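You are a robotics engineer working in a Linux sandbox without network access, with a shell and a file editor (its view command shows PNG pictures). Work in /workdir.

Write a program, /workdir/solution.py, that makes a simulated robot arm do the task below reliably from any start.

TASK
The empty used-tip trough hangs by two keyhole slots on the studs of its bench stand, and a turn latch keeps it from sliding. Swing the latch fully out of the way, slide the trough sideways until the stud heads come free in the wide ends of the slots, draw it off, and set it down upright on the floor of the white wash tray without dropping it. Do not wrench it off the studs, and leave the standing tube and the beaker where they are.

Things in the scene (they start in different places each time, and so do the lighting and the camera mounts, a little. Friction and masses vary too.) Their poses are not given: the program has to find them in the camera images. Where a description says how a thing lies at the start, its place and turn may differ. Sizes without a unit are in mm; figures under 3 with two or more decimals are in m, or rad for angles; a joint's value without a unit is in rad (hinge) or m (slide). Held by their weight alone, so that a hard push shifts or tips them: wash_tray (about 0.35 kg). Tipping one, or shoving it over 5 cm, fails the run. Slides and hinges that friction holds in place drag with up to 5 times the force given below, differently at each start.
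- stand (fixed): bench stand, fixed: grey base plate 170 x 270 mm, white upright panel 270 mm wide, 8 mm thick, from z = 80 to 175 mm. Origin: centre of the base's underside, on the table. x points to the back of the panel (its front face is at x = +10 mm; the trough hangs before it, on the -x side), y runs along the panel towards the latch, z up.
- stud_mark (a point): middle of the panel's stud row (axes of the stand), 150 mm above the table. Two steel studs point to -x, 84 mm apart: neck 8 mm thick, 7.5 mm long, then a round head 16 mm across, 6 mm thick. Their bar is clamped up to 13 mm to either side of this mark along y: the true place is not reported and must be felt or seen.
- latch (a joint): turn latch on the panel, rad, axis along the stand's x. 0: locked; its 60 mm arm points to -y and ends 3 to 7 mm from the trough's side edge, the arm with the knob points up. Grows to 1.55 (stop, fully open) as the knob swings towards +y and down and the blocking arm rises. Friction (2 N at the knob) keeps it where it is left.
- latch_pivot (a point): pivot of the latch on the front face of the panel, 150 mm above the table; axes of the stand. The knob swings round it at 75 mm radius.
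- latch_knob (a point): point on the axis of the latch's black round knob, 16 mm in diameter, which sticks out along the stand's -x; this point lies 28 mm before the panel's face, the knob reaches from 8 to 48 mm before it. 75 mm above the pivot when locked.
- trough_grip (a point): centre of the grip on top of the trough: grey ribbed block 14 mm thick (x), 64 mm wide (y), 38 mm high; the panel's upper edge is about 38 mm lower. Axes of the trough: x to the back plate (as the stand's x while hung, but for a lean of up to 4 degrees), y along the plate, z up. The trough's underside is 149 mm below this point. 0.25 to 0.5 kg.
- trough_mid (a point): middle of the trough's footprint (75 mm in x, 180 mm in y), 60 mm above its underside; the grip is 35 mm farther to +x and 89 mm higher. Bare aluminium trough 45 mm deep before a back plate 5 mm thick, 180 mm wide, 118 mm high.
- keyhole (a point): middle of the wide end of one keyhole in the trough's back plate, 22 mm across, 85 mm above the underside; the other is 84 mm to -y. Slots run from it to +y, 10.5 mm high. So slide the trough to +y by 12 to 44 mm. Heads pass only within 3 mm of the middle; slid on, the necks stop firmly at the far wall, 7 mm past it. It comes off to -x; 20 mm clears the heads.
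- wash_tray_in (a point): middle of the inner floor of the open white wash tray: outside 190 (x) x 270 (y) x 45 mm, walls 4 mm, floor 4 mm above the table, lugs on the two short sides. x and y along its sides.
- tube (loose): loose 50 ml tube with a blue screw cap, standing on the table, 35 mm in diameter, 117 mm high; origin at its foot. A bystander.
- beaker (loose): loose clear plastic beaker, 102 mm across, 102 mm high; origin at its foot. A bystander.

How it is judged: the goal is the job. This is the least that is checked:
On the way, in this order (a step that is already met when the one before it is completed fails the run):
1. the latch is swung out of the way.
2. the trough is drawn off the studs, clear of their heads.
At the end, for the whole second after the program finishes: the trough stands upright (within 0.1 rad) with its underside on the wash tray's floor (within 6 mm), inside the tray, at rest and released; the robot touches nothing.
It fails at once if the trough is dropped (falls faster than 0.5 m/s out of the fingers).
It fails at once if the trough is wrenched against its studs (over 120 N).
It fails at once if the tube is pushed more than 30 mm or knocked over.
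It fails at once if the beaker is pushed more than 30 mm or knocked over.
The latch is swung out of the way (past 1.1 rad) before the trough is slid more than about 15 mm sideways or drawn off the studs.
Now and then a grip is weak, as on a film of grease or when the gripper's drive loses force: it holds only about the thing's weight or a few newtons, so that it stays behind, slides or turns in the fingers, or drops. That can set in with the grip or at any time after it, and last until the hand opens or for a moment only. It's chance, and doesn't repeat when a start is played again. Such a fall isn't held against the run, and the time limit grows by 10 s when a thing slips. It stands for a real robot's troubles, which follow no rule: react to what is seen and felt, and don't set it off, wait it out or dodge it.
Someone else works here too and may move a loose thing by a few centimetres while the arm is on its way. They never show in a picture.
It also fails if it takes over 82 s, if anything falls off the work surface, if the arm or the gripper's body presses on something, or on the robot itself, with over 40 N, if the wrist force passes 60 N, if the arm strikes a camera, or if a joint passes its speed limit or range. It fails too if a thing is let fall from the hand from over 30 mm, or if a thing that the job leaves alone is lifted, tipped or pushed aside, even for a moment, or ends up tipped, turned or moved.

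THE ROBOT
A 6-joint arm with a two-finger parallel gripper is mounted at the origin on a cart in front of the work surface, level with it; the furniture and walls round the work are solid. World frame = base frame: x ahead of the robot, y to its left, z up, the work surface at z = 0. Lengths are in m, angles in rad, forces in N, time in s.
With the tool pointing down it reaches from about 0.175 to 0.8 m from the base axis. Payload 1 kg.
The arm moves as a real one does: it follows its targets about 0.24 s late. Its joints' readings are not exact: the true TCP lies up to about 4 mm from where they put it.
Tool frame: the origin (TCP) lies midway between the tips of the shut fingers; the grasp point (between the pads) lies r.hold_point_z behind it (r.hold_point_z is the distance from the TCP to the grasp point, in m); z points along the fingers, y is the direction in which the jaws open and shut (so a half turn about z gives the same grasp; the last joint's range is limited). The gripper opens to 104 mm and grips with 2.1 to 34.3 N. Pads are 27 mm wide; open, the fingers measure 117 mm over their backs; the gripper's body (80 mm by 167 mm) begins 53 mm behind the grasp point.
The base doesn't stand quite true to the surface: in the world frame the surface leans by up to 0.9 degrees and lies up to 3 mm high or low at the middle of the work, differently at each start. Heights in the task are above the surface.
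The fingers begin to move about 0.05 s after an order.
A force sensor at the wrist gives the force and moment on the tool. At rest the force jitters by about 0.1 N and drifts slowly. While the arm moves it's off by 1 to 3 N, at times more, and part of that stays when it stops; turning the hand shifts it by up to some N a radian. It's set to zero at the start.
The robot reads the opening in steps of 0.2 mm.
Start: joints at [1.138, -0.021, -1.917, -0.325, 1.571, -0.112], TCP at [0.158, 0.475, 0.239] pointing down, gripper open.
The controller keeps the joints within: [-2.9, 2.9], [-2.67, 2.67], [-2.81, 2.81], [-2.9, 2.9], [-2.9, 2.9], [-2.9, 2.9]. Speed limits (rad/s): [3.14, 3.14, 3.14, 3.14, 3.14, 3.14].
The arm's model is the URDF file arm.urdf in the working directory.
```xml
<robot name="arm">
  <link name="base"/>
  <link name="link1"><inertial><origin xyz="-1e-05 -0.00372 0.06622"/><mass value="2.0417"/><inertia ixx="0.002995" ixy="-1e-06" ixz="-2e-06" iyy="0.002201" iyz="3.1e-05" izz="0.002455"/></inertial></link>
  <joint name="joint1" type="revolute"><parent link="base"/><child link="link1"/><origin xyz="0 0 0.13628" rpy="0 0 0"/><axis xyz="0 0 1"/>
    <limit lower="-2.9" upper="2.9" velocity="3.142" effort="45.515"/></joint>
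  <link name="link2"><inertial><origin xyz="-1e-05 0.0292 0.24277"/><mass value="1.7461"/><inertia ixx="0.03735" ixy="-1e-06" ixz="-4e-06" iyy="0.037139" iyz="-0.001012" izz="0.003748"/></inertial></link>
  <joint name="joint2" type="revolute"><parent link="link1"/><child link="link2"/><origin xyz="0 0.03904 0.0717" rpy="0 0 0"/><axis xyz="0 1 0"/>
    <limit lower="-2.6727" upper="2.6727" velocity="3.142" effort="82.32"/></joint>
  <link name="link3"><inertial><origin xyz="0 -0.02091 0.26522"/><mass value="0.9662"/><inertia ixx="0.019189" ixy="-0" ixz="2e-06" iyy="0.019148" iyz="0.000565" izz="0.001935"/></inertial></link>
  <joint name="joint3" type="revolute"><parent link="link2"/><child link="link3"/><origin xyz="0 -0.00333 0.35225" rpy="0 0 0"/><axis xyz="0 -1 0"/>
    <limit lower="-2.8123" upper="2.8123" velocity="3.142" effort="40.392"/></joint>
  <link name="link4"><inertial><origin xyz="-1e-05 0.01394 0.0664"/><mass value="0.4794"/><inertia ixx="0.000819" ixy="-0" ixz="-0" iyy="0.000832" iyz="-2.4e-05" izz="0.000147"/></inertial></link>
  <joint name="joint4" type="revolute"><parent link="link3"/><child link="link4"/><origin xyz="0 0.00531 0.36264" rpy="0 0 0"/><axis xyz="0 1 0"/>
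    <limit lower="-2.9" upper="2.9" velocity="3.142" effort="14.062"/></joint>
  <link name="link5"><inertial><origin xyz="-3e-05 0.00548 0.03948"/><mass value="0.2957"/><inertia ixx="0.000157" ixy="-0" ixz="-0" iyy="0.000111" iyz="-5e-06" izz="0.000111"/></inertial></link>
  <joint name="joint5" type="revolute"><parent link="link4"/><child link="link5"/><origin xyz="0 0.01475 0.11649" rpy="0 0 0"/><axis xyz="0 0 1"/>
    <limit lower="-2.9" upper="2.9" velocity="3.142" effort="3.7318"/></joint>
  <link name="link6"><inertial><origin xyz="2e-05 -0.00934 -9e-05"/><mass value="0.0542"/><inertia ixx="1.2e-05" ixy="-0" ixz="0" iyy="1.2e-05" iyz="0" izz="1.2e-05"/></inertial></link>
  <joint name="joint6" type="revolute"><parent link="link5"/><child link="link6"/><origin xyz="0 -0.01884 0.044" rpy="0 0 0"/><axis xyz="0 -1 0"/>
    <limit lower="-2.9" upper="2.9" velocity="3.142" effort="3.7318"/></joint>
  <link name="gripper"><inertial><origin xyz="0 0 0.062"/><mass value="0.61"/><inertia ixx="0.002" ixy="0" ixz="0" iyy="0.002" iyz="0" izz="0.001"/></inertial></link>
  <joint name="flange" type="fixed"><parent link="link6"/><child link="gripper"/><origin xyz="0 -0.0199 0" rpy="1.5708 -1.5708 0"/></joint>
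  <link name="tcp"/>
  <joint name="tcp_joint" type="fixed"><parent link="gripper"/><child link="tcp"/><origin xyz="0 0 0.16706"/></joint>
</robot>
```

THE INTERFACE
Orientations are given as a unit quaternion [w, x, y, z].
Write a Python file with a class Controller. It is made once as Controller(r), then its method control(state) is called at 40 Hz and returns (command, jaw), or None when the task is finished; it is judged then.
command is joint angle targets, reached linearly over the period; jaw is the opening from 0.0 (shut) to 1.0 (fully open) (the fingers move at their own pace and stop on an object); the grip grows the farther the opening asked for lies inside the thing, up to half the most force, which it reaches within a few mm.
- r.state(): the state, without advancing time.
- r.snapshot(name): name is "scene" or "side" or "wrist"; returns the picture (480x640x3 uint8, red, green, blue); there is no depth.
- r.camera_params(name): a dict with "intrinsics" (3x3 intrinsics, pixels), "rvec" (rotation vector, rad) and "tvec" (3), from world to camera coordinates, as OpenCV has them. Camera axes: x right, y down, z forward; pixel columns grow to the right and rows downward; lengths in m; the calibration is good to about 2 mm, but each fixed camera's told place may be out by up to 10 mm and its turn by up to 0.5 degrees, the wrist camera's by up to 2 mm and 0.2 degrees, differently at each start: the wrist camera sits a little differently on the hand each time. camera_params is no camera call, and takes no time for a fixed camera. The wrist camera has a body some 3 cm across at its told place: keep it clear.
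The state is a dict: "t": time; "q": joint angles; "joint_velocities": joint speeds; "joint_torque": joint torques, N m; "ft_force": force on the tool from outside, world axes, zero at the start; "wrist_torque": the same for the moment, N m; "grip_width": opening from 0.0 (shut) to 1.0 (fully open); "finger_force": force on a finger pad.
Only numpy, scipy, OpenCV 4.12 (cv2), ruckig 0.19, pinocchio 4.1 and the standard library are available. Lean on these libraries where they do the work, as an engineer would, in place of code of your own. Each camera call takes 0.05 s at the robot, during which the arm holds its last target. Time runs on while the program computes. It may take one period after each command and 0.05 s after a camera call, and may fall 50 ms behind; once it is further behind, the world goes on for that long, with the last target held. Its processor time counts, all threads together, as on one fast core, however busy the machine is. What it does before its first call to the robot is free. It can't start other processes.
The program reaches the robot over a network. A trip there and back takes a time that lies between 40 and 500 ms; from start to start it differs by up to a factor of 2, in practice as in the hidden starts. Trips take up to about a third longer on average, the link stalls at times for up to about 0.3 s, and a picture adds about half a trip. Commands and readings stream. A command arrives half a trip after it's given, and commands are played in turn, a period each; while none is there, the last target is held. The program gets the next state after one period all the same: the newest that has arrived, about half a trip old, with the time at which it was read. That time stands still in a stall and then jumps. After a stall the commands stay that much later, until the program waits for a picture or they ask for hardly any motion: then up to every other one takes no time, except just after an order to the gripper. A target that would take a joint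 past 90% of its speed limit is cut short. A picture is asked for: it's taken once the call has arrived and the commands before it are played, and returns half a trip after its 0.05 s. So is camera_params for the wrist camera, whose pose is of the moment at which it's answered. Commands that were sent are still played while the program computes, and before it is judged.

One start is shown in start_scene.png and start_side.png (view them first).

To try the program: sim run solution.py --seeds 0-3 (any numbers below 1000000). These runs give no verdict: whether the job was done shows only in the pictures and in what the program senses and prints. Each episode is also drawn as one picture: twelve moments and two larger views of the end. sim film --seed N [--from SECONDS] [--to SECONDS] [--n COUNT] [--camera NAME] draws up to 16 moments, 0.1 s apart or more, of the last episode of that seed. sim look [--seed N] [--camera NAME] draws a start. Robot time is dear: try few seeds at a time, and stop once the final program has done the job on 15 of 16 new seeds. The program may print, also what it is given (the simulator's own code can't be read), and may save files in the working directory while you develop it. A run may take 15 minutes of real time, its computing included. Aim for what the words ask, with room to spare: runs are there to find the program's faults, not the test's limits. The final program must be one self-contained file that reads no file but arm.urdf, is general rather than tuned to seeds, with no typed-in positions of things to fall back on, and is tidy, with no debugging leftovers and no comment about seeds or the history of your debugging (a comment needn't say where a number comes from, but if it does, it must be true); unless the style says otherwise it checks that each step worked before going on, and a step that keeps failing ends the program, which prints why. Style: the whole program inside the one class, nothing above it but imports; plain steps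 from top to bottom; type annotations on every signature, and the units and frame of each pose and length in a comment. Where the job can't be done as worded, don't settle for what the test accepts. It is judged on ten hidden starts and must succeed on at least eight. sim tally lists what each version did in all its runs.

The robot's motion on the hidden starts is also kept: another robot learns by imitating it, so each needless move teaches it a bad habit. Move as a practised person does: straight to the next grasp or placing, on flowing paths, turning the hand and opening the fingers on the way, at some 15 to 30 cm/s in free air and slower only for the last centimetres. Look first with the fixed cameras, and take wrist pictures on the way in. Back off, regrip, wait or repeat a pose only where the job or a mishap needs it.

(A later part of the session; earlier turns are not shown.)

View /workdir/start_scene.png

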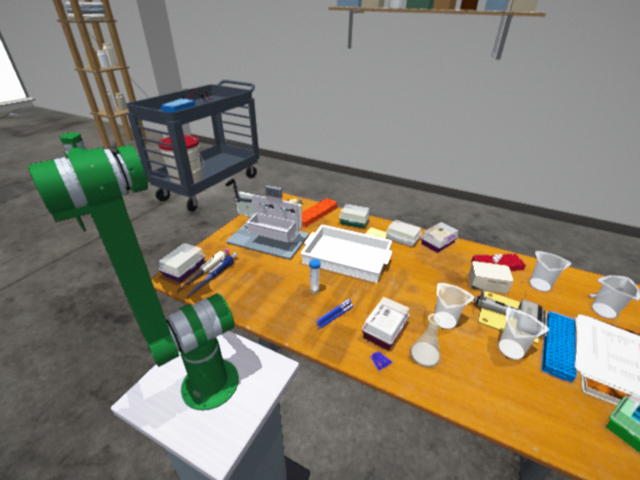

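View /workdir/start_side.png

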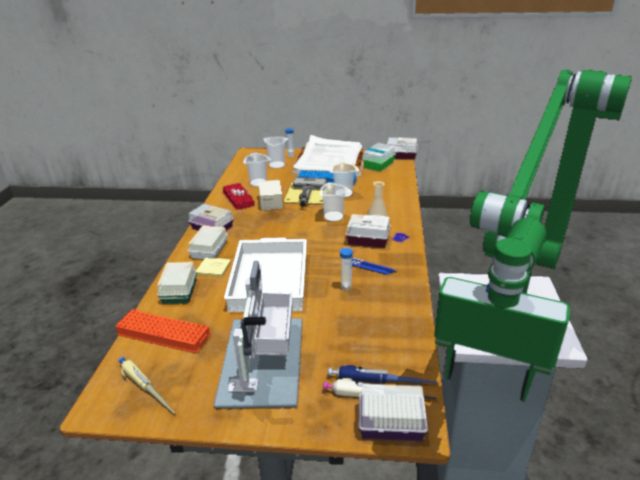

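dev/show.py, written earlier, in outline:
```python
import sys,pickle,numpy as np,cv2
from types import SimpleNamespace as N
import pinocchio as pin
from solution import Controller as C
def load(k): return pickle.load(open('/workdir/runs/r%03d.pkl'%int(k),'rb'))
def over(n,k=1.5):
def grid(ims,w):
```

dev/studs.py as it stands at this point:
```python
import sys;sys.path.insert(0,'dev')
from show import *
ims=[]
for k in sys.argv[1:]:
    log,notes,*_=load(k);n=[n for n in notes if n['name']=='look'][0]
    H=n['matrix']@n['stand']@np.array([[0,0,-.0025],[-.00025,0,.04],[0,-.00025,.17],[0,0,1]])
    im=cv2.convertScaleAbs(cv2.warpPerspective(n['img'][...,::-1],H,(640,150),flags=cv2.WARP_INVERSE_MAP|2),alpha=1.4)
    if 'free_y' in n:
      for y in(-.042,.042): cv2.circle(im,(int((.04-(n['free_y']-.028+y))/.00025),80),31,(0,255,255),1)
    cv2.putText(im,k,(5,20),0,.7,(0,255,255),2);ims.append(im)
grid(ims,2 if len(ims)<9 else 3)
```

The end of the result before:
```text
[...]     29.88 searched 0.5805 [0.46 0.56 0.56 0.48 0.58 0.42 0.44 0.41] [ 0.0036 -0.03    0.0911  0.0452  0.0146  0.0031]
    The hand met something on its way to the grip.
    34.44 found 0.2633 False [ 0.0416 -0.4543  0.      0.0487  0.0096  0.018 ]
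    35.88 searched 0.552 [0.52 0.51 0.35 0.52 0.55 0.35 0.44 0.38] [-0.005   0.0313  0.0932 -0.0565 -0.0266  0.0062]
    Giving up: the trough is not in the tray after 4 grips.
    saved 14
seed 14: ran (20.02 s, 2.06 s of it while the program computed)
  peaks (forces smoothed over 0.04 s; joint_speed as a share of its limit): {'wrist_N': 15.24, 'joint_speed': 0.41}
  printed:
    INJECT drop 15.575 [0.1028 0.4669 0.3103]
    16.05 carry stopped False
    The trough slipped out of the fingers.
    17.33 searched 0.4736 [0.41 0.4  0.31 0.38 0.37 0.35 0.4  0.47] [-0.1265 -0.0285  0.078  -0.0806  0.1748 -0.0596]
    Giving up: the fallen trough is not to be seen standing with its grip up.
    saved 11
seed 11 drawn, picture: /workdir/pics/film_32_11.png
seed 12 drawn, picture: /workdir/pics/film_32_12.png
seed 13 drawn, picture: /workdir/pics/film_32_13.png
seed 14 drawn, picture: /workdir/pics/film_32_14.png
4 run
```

```bash
cd /workdir; cat > dev/notes.py <<'E'
import sys;sys.path.insert(0,'dev')
from show import *
np.set_printoptions(precision=4,suppress=True,linewidth=220)
for k in sys.argv[1:]:
    print('==',k)
    for n in load(k)[1]:
        if 'a' in n: print('%.2f'%n['t'],n['name'],*[round(x,4) if isinstance(x,float) else x for x in n['a']])
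E
python3 dev/notes.py 12 13 14; python3 dev/show.py log 12 9.5 13.3 4; python3 dev/studs.py 11 12 13 14; cp pics/s.png pics/s2.png; python3 dev/show.py pic 12 look gripped slid
```

View /workdir/pics/s.png

View /workdir/pics/s2.png

```text
== 12
0.07 survey 0.4488 0.4717
3.43 studscore 0.2406 0.1685
3.43 look 0.7131 0.7506 -0.0362 0.0068
7.28 latch 1.5623 10.3236
10.36 gripped 0.8878 [-0.0007 -0.      0.0011 -0.0013  0.0183 -0.0011]
10.36 tied 0.7959 [ 0.006   0.0021 -0.0002] [-0.0022 -0.0004  0.0017 -0.     -0.0003  0.0028]
12.68 slid 0.5826 [ 0.0007 -0.0009 -0.0004 -0.0071 -0.0179 -0.0055] [ 0.0062 -0.0015  0.1479] 0.0068 [ -3.0308 -10.7256  -1.2236]
14.65 found 0.706 True [ 0.0049 -0.0078  0.1487 -0.0001 -0.0426  0.0005]
16.58 gripped 0.8618 [ 0.0007  0.0003 -0.002  -0.0037 -0.0086  0.0011]
16.58 tied 0.8149 [ 0.0063  0.0002 -0.0017] [ 0.0001  0.     -0.0001 -0.     -0.0001  0.0008]
18.24 slid 0.7662 [-0.0005 -0.0115 -0.0012 -0.0953  0.0059  0.0001] [0.0066 0.0017 0.1498] 0.0068 [-1.8665 -6.1309  3.4301]
19.85 found 0.6339 True [ 0.0048 -0.0067  0.1486 -0.0001 -0.039   0.0003]
22.87 gripped 0.814 [ 0.0011 -0.0021 -0.0025 -0.0033 -0.0161  0.0008]
22.87 tied 0.8634 [ 0.0059 -0.0008 -0.0031] [0.0001 0.     0.0002 0.     0.     0.001 ]
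24.54 slid 0.6417 [-0.0005 -0.0093  0.0048 -0.0921  0.0015  0.0042] [0.0066 0.002  0.1497] 0.0068 [-1.2382 -5.838   2.5001]
26.05 found 0.6051 True [ 0.0048 -0.0067  0.1486  0.     -0.039   0.0001]
27.85 gripped 0.7556 [ 0.0008  0.     -0.0028 -0.0018 -0.0125  0.0016]
27.85 tied 0.8075 [ 0.007  -0.0006 -0.0029] [-0.0002  0.      0.0006  0.     -0.      0.0019]
29.50 slid 0.7112 [-0.0005 -0.0119 -0.0017 -0.0933  0.0074 -0.001 ] [0.0063 0.0026 0.1498] 0.0068 [-1.4511 -5.9947  3.208 ]
31.02 found 0.684 True [ 0.0048 -0.0068  0.1486 -0.0001 -0.0405  0.0006]
== 13
0.04 survey 0.4897 0.6247
4.71 studscore 0.4118 0.2124
4.71 look 0.642 0.6338 -0.0371 -0.0215
8.86 latch 1.5637 11.67
11.84 gripped 0.8676 [-0.0008  0.0009  0.0015 -0.0016  0.0081  0.0027]
11.84 tied 0.4566 [0.006 0.    0.   ] [-0.0021  0.      0.0015 -0.     -0.0003  0.0107]
12.76 slid 0.6533 [ 0.0006 -0.0093 -0.0016 -0.0532  0.0043  0.0018] [ 0.0055 -0.0216  0.15  ] -0.0215 [-0.059  -1.3078 -0.3671]
14.70 found 0.5319 True [ 0.0047 -0.0319  0.1486  0.0003 -0.041   0.    ]
16.55 gripped 0.8229 [ 0.0004 -0.0008 -0.0014 -0.0029 -0.0134  0.0012]
16.55 tied 0.8433 [ 0.0055 -0.0012 -0.0012] [ 0.0005  0.      0.0001 -0.     -0.0002  0.0019]
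17.62 slid 0.8372 [-0.      0.     -0.0005  0.0008  0.0002 -0.0008] [ 0.0051 -0.0216  0.1487] -0.0215 [ 0.3444 -0.1316 -4.6617]
23.00 searched 0.5426 [0.34 0.5  0.54 0.4  0.39 0.34 0.38 0.34] [-0.1203 -0.0138  0.0944  0.0348  0.2042 -0.0173]
28.29 found 0.2783 False [-0.1171  0.0328  0.0079  0.046   0.2058 -0.0186]
30.01 searched 0.4811 [0.41 0.39 0.48 0.46 0.35 0.3  0.41 0.36] [ 0.0466  0.0243  0.0916 -0.1125 -0.2114 -0.0112]
== 14
0.03 survey 0.4997 0.5873
4.30 studscore 0.235 0.2053
4.30 look 0.7684 0.4689 -0.0346 0.0048
8.52 latch 1.605 11.3387
11.48 gripped 0.7491 [ 0.0003 -0.0015 -0.0012  0.0113  0.0037 -0.0028]
11.48 tied 0.8417 [ 0.0069 -0.0021  0.0002] [-0.0012 -0.     -0.0013  0.      0.0003 -0.0067]
13.51 slid 0.7492 [ 0.0005 -0.0023 -0.0047 -0.0329 -0.001   0.0033] [ 0.0046 -0.0021  0.1502] 0.0048 [ 1.5711 -5.9746 -4.5148]
15.47 found 0.549 True [ 0.0051 -0.0101  0.1485  0.0001 -0.0422  0.0005]
17.22 gripped 0.6603 [ 0.0012 -0.0006 -0.0021 -0.0054 -0.0125  0.0043]
17.22 tied 0.7957 [ 0.0065 -0.0013 -0.0016] [ 0.0002 -0.     -0.0002  0.      0.0001 -0.0004]
18.77 slid 0.726 [-0.0005 -0.0069 -0.0014 -0.0798  0.0071 -0.002 ] [ 0.005  -0.0013  0.1496] 0.0048 [-0.7423 -6.5769  1.0139]
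20.49 found 0.4389 True [ 0.0047 -0.0084  0.1485  0.0001 -0.0391  0.0004]
21.82 searched 0.6222 [0.47 0.62 0.56 0.5  0.57 0.43 0.43 0.44] [-0.001   0.0062  0.131  -0.1452 -0.0387  0.0136]
25.36 gripped 0.6856 [ 0.0012 -0.0062 -0.0017  0.002  -0.0117  0.0005]
25.36 tied 0.808 [ 0.0065 -0.0078 -0.0018] [0.0001 0.     0.0004 0.     0.0001 0.0004]
26.77 slid 0.6573 [-0.0001 -0.0002 -0.0009 -0.0617  0.0099  0.0066] [0.0047 0.001  0.1485] 0.0048 [ 0.3028 -5.4906  0.822 ]
28.73 found 0.4904 True [ 0.0051 -0.0093  0.1486  0.     -0.0455  0.0003]
29.88 searched 0.5805 [0.46 0.56 0.56 0.48 0.58 0.42 0.44 0.41] [ 0.0036 -0.03    0.0911  0.0452  0.0146  0.0031]
34.44 found 0.2633 False [ 0.0416 -0.4543  0.      0.0487  0.0096  0.018 ]
35.88 searched 0.552 [0.52 0.51 0.35 0.52 0.55 0.35 0.44 0.38] [-0.005   0.0313  0.0932 -0.0565 -0.0266  0.0062]
9.54 [  8.1 -36.  194.9] [  7.8 -28.6 210.1] F [ 0.3 -0.3 -0.6] M [-1.3 -0.1  0.2] 0.17 43.7 0.0
9.62 [  8.1 -36.  194.9] [  7.9 -32.3 203. ] F [-0.1 -0.2 -0.4] M [-2.1  1.  -1.1] 0.00 43.7 0.0
9.73 [  8.1 -36.  194.9] [  7.8 -34.8 197.3] F [ 0.1  0.1 -0.1] M [ 0.4  1.  -1.2] 0.00 43.7 0.0
9.83 [  8.1 -36.  194.9] [  8.  -35.6 195.7] F [ 0.2 -0.2  0.3] M [0.4 0.  0.1] 0.00 42.5 0.0
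9.93 [  8.1 -36.  194.9] [  8.  -35.7 195.3] F [-0.8 -0.1  0.4] M [ 2.1 13.   1. ] 0.00 24.7 0.3
10.44 [  7.6 -35.7 195.1] [  7.2 -34.2 195.2] F [-4.7 -1.8  5.3] M [-29.5 107.7  -4.4] 0.00 14.1 17.0
10.54 [  6.7 -33.3 195.8] [  7.1 -34.2 195.2] F [-4.8 -1.9  5.2] M [-29.3 108.1  -4.8] 0.00 14.1 17.0
10.63 [  5.8 -29.  196.4] [  7.1 -34.2 195.2] F [-4.9 -1.8  5.6] M [-30.9 112.5  -5.8] 0.00 14.1 17.0
10.75 [  5.2 -24.6 196.7] [  7.  -34.2 195.2] F [-3.7 -1.6  3.8] M [-21.5  85.7  -0.3] 0.00 14.1 17.0
10.85 [  4.7 -20.1 196.9] [  6.7 -32.9 195.4] F [-1.4 -2.2  0.5] M [-23.1  27.6  -1.2] 0.00 14.1 17.0
10.94 [  4.5 -15.6 196.9] [  5.5 -28.6 195.5] F [ 0.4 -0.5 -2.9] M [-3.  -0.5 -1.6] 0.00 13.9 17.1
11.05 [  4.4 -11.1 196.9] [  4.2 -23.4 195.4] F [ 0.2 -0.8 -1.1] M [-4.1 -6.8  1.4] 0.00 13.9 17.1
11.12 [  4.3  -6.6 196.9] [  4.2 -20.7 195.8] F [ 0.8 -1.8 -2.1] M [-25.3 -19.6   2.4] 0.00 13.9 17.1
11.25 [  4.2  -2.1 196.8] [  3.4 -14.4 195.2] F [ 1.3 -1.5 -4. ] M [-16.7 -28.5  -1.6] 0.00 13.9 17.1
11.35 [  4.2   2.4 196.6] [  2.9  -8.6 195.2] F [ 0.1 -0.1 -3.3] M [-2.7 -0.5 -0.1] 0.00 13.9 17.1
11.45 [  4.1   6.6 196.5] [  3.6  -4.9 195.8] F [-0.1 -0.6 -3.7] M [-8.1 -7.   1.2] 0.00 13.9 17.1
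11.54 [  4.1   8.5 196.4] [  4.   -2.6 195.6] F [-0.5 -4.2 -3.6] M [-90.8   9.3  -1.9] 0.00 13.9 17.1
11.64 [  4.1   8.7 196.4] [  4.4   0.1 195.2] F [ 0.1 -5.6 -3.1] M [-120.7    8.5   -2.7] 0.00 13.9 17.2
11.75 [  4.1   8.7 196.4] [  4.7   1.3 194.5] F [-0.7 -9.4 -2.8] M [-190.6   24.    -6.8] 0.00 13.9 17.2
12.09 [  4.1   8.7 196.4] [  4.9   1.4 194.3] F [ -2.7 -10.8  -1.4] M [-213.4   66.6   -3.9] 0.00 13.9 17.2
12.19 [  4.1   8.7 196.4] [  4.9   1.4 194.3] F [ -2.6 -10.7  -1.5] M [-215.9   64.8   -6.1] 0.00 13.9 17.2
12.29 [  4.1   8.7 196.4] [  4.9   1.4 194.4] F [ -2.7 -10.8  -1.4] M [-215.9   65.2   -5.3] 0.00 13.9 17.2
12.39 [  4.1   8.7 196.4] [  4.9   1.4 194.3] F [ -2.6 -10.8  -1.6] M [-214.    65.4   -5.4] 0.00 13.9 17.2
12.48 [  4.1   8.7 196.4] [  4.9   1.4 194.3] F [ -2.7 -10.7  -1.4] M [-215.5   65.7   -4.6] 0.00 13.9 17.2
12.60 [  4.1   8.7 196.4] [  4.9   1.4 194.3] F [ -2.7 -10.9  -1.4] M [-215.1   65.7   -5.5] 0.00 13.9 17.2
12.68 [  4.1   8.7 196.4] [  4.9   1.4 194.3] F [ -2.7 -10.9  -1.5] M [-214.1   65.9   -4.5] 0.00 13.9 17.2
12.80 [  4.1   8.7 195.8] [  4.9   1.4 194.4] F [ -2.6 -10.9  -1.5] M [-214.7   65.6   -5.7] 0.00 13.9 17.2
12.87 [  4.2   8.7 194.5] [  4.9   1.4 194.3] F [ -2.6 -10.9  -1.4] M [-214.5   66.9   -4.2] 0.00 13.9 17.2
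12.99 [  4.2   8.7 194.2] [  5.    1.4 194.3] F [ -2.8 -10.9  -0.6] M [-212.8   70.1   -4.8] 0.00 13.9 17.2
13.09 [  4.2   8.7 194.2] [  5.4   1.6 194.2] F [ -4.4 -11.6   1.4] M [-227.5  109.4   -8.5] 0.42 13.9 17.2
13.11 [  4.2   8.7 194.2] [  5.4   1.6 194.1] F [ -4.6 -11.7   1.8] M [-228.5  117.    -6.1] 0.42 13.9 17.2
13.28 [  4.2   8.7 194.2] [  5.3  10.6 196.7] F [-0.  -0.2  1.5] M [-6.9 -6.4  1.1] 0.42 21.9 0.0
```

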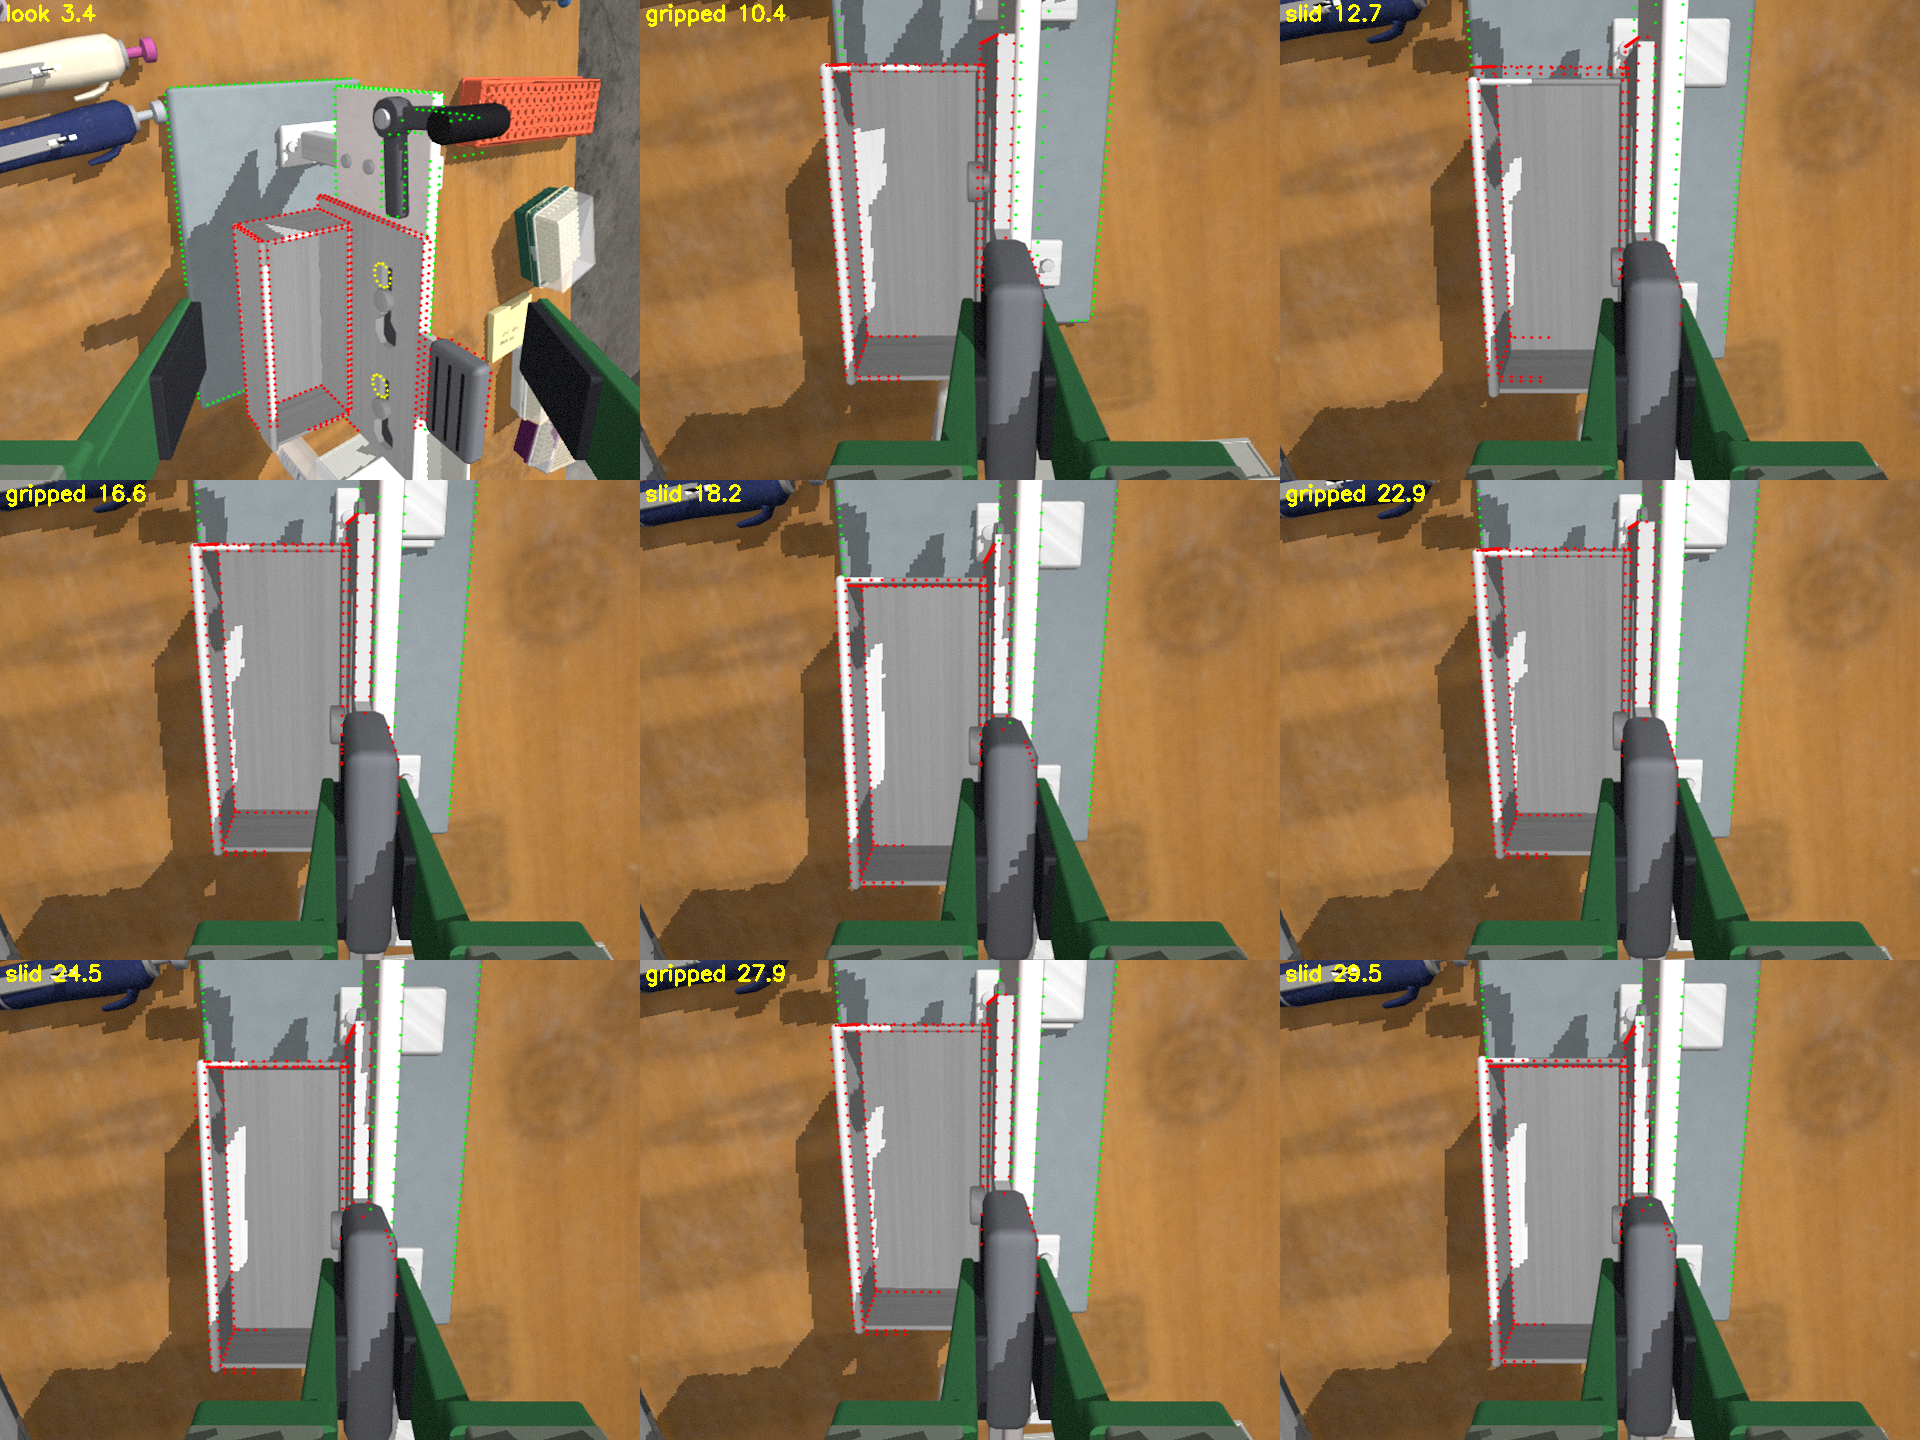

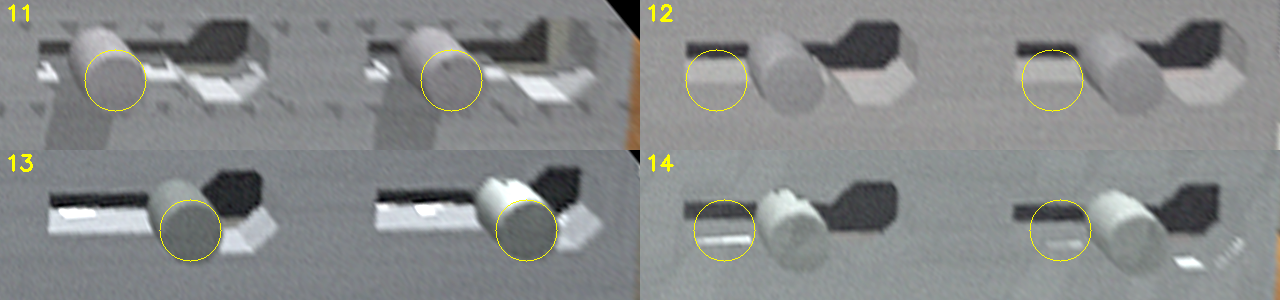

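```bash
cd /workdir; cat > dev/st2.py <<'E'
import sys,glob;sys.path.insert(0,'dev')
from show import *
np.set_printoptions(precision=2,suppress=True,linewidth=200)
def studs(view,stand,hang_y):
    eye=(np.linalg.inv(stand)@np.r_[view.eye,1])[:3]
    y,z=np.meshgrid(np.arange(0,.0455,.00025),np.arange(-.0005,.0036,.0005))
    pts=np.vstack([np.c_[np.full(y.size,.0025),hang_y+c.KEYHOLES_Y+side+y.ravel(),.15+z.ravel()] for side in(-.042,.042)])
    side=np.repeat([-.042,.042],y.size)
    ray=(pts-eye)/(pts-eye)[:,:1]
    ok=pts[:,2]+.005*ray[:,2]>.1435+.0005
    pts,ray,side=pts[ok],ray[ok],side[ok]
    px,_=c.project(view.matrix@stand,pts,ray)
    tone=cv2.remap(view.tone,np.float32(px[None]),None,1)[0].mean(1)
    lo,hi=np.percentile(tone,[25,85]);light=np.clip((tone-lo)/(hi-lo)*1.5,0,1)
    ys=c.STUD_MARK[1]+np.arange(-.015,.015,.00025)
    d=np.min([np.hypot(pts[:,1]-k*ray[:,1]-side-ys[:,None],pts[:,2]-k*ray[:,2]-.15) for k in np.linspace(0,.005,6)],0)
    cov=d<.008;near=~cov&(d<.013)
    sc=(cov*light).sum(1)/cov.sum(1)-(near*light).sum(1)/near.sum(1)
    return ys[sc.argmax()],sc.max(),sc[np.abs(ys-ys[sc.argmax()])>.005].max(),ok.mean()
for k in range(1,len(glob.glob('runs/*'))):
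    log,notes,*_=load(k);n=[n for n in notes if n['name']=='look'][0]
    y,*r=studs(mkview(n),n['stand'],n['hang_y']);print(k,'%.1f %.1f'%((y+.028)*1e3,(y+.028-n['free_y'])*1e3),np.array(r))
E
python3 dev/st2.py;  python3 - <<'E'
import sys;sys.path.insert(0,'dev')
from show import *
ims=[]
for k in (11,13,14):
    log,notes,*_=load(k);ims+=[over(n,1.) for n in notes if n['name']=='searched']
grid(ims,3)
E
sim film --seed 14 --from 15 --to 17.5 --n 12 --camera side
```

View /workdir/pics/s.png

```text
1 -2.5 -1.5 [0.66 0.23 1.  ]
2 -8.0 -0.3 [0.7  0.31 0.89]
3 -13.0 0.3 [0.79 0.31 0.89]
4 1.0 -1.0 [0.6  0.21 0.89]
5 -20.5 -0.5 [0.78 0.22 1.  ]
6 -15.5 -0.5 [0.78 0.29 0.89]
7 -14.2 -0.5 [0.78 0.27 0.89]
8 -6.2 -0.3 [0.73 0.29 0.89]
9 -10.0 -1.0 [0.73 0.28 0.89]
10 -14.0 -0.5 [0.77 0.31 0.89]
11 -3.2 -0.3 [0.72 0.29 0.78]
12 -12.2 -19.0 [0.7  0.28 0.89]
13 -22.0 -0.5 [0.75 0.19 0.89]
14 -14.0 -18.8 [0.49 0.28 1.  ]
picture: /workdir/pics/part_0_14.png
```

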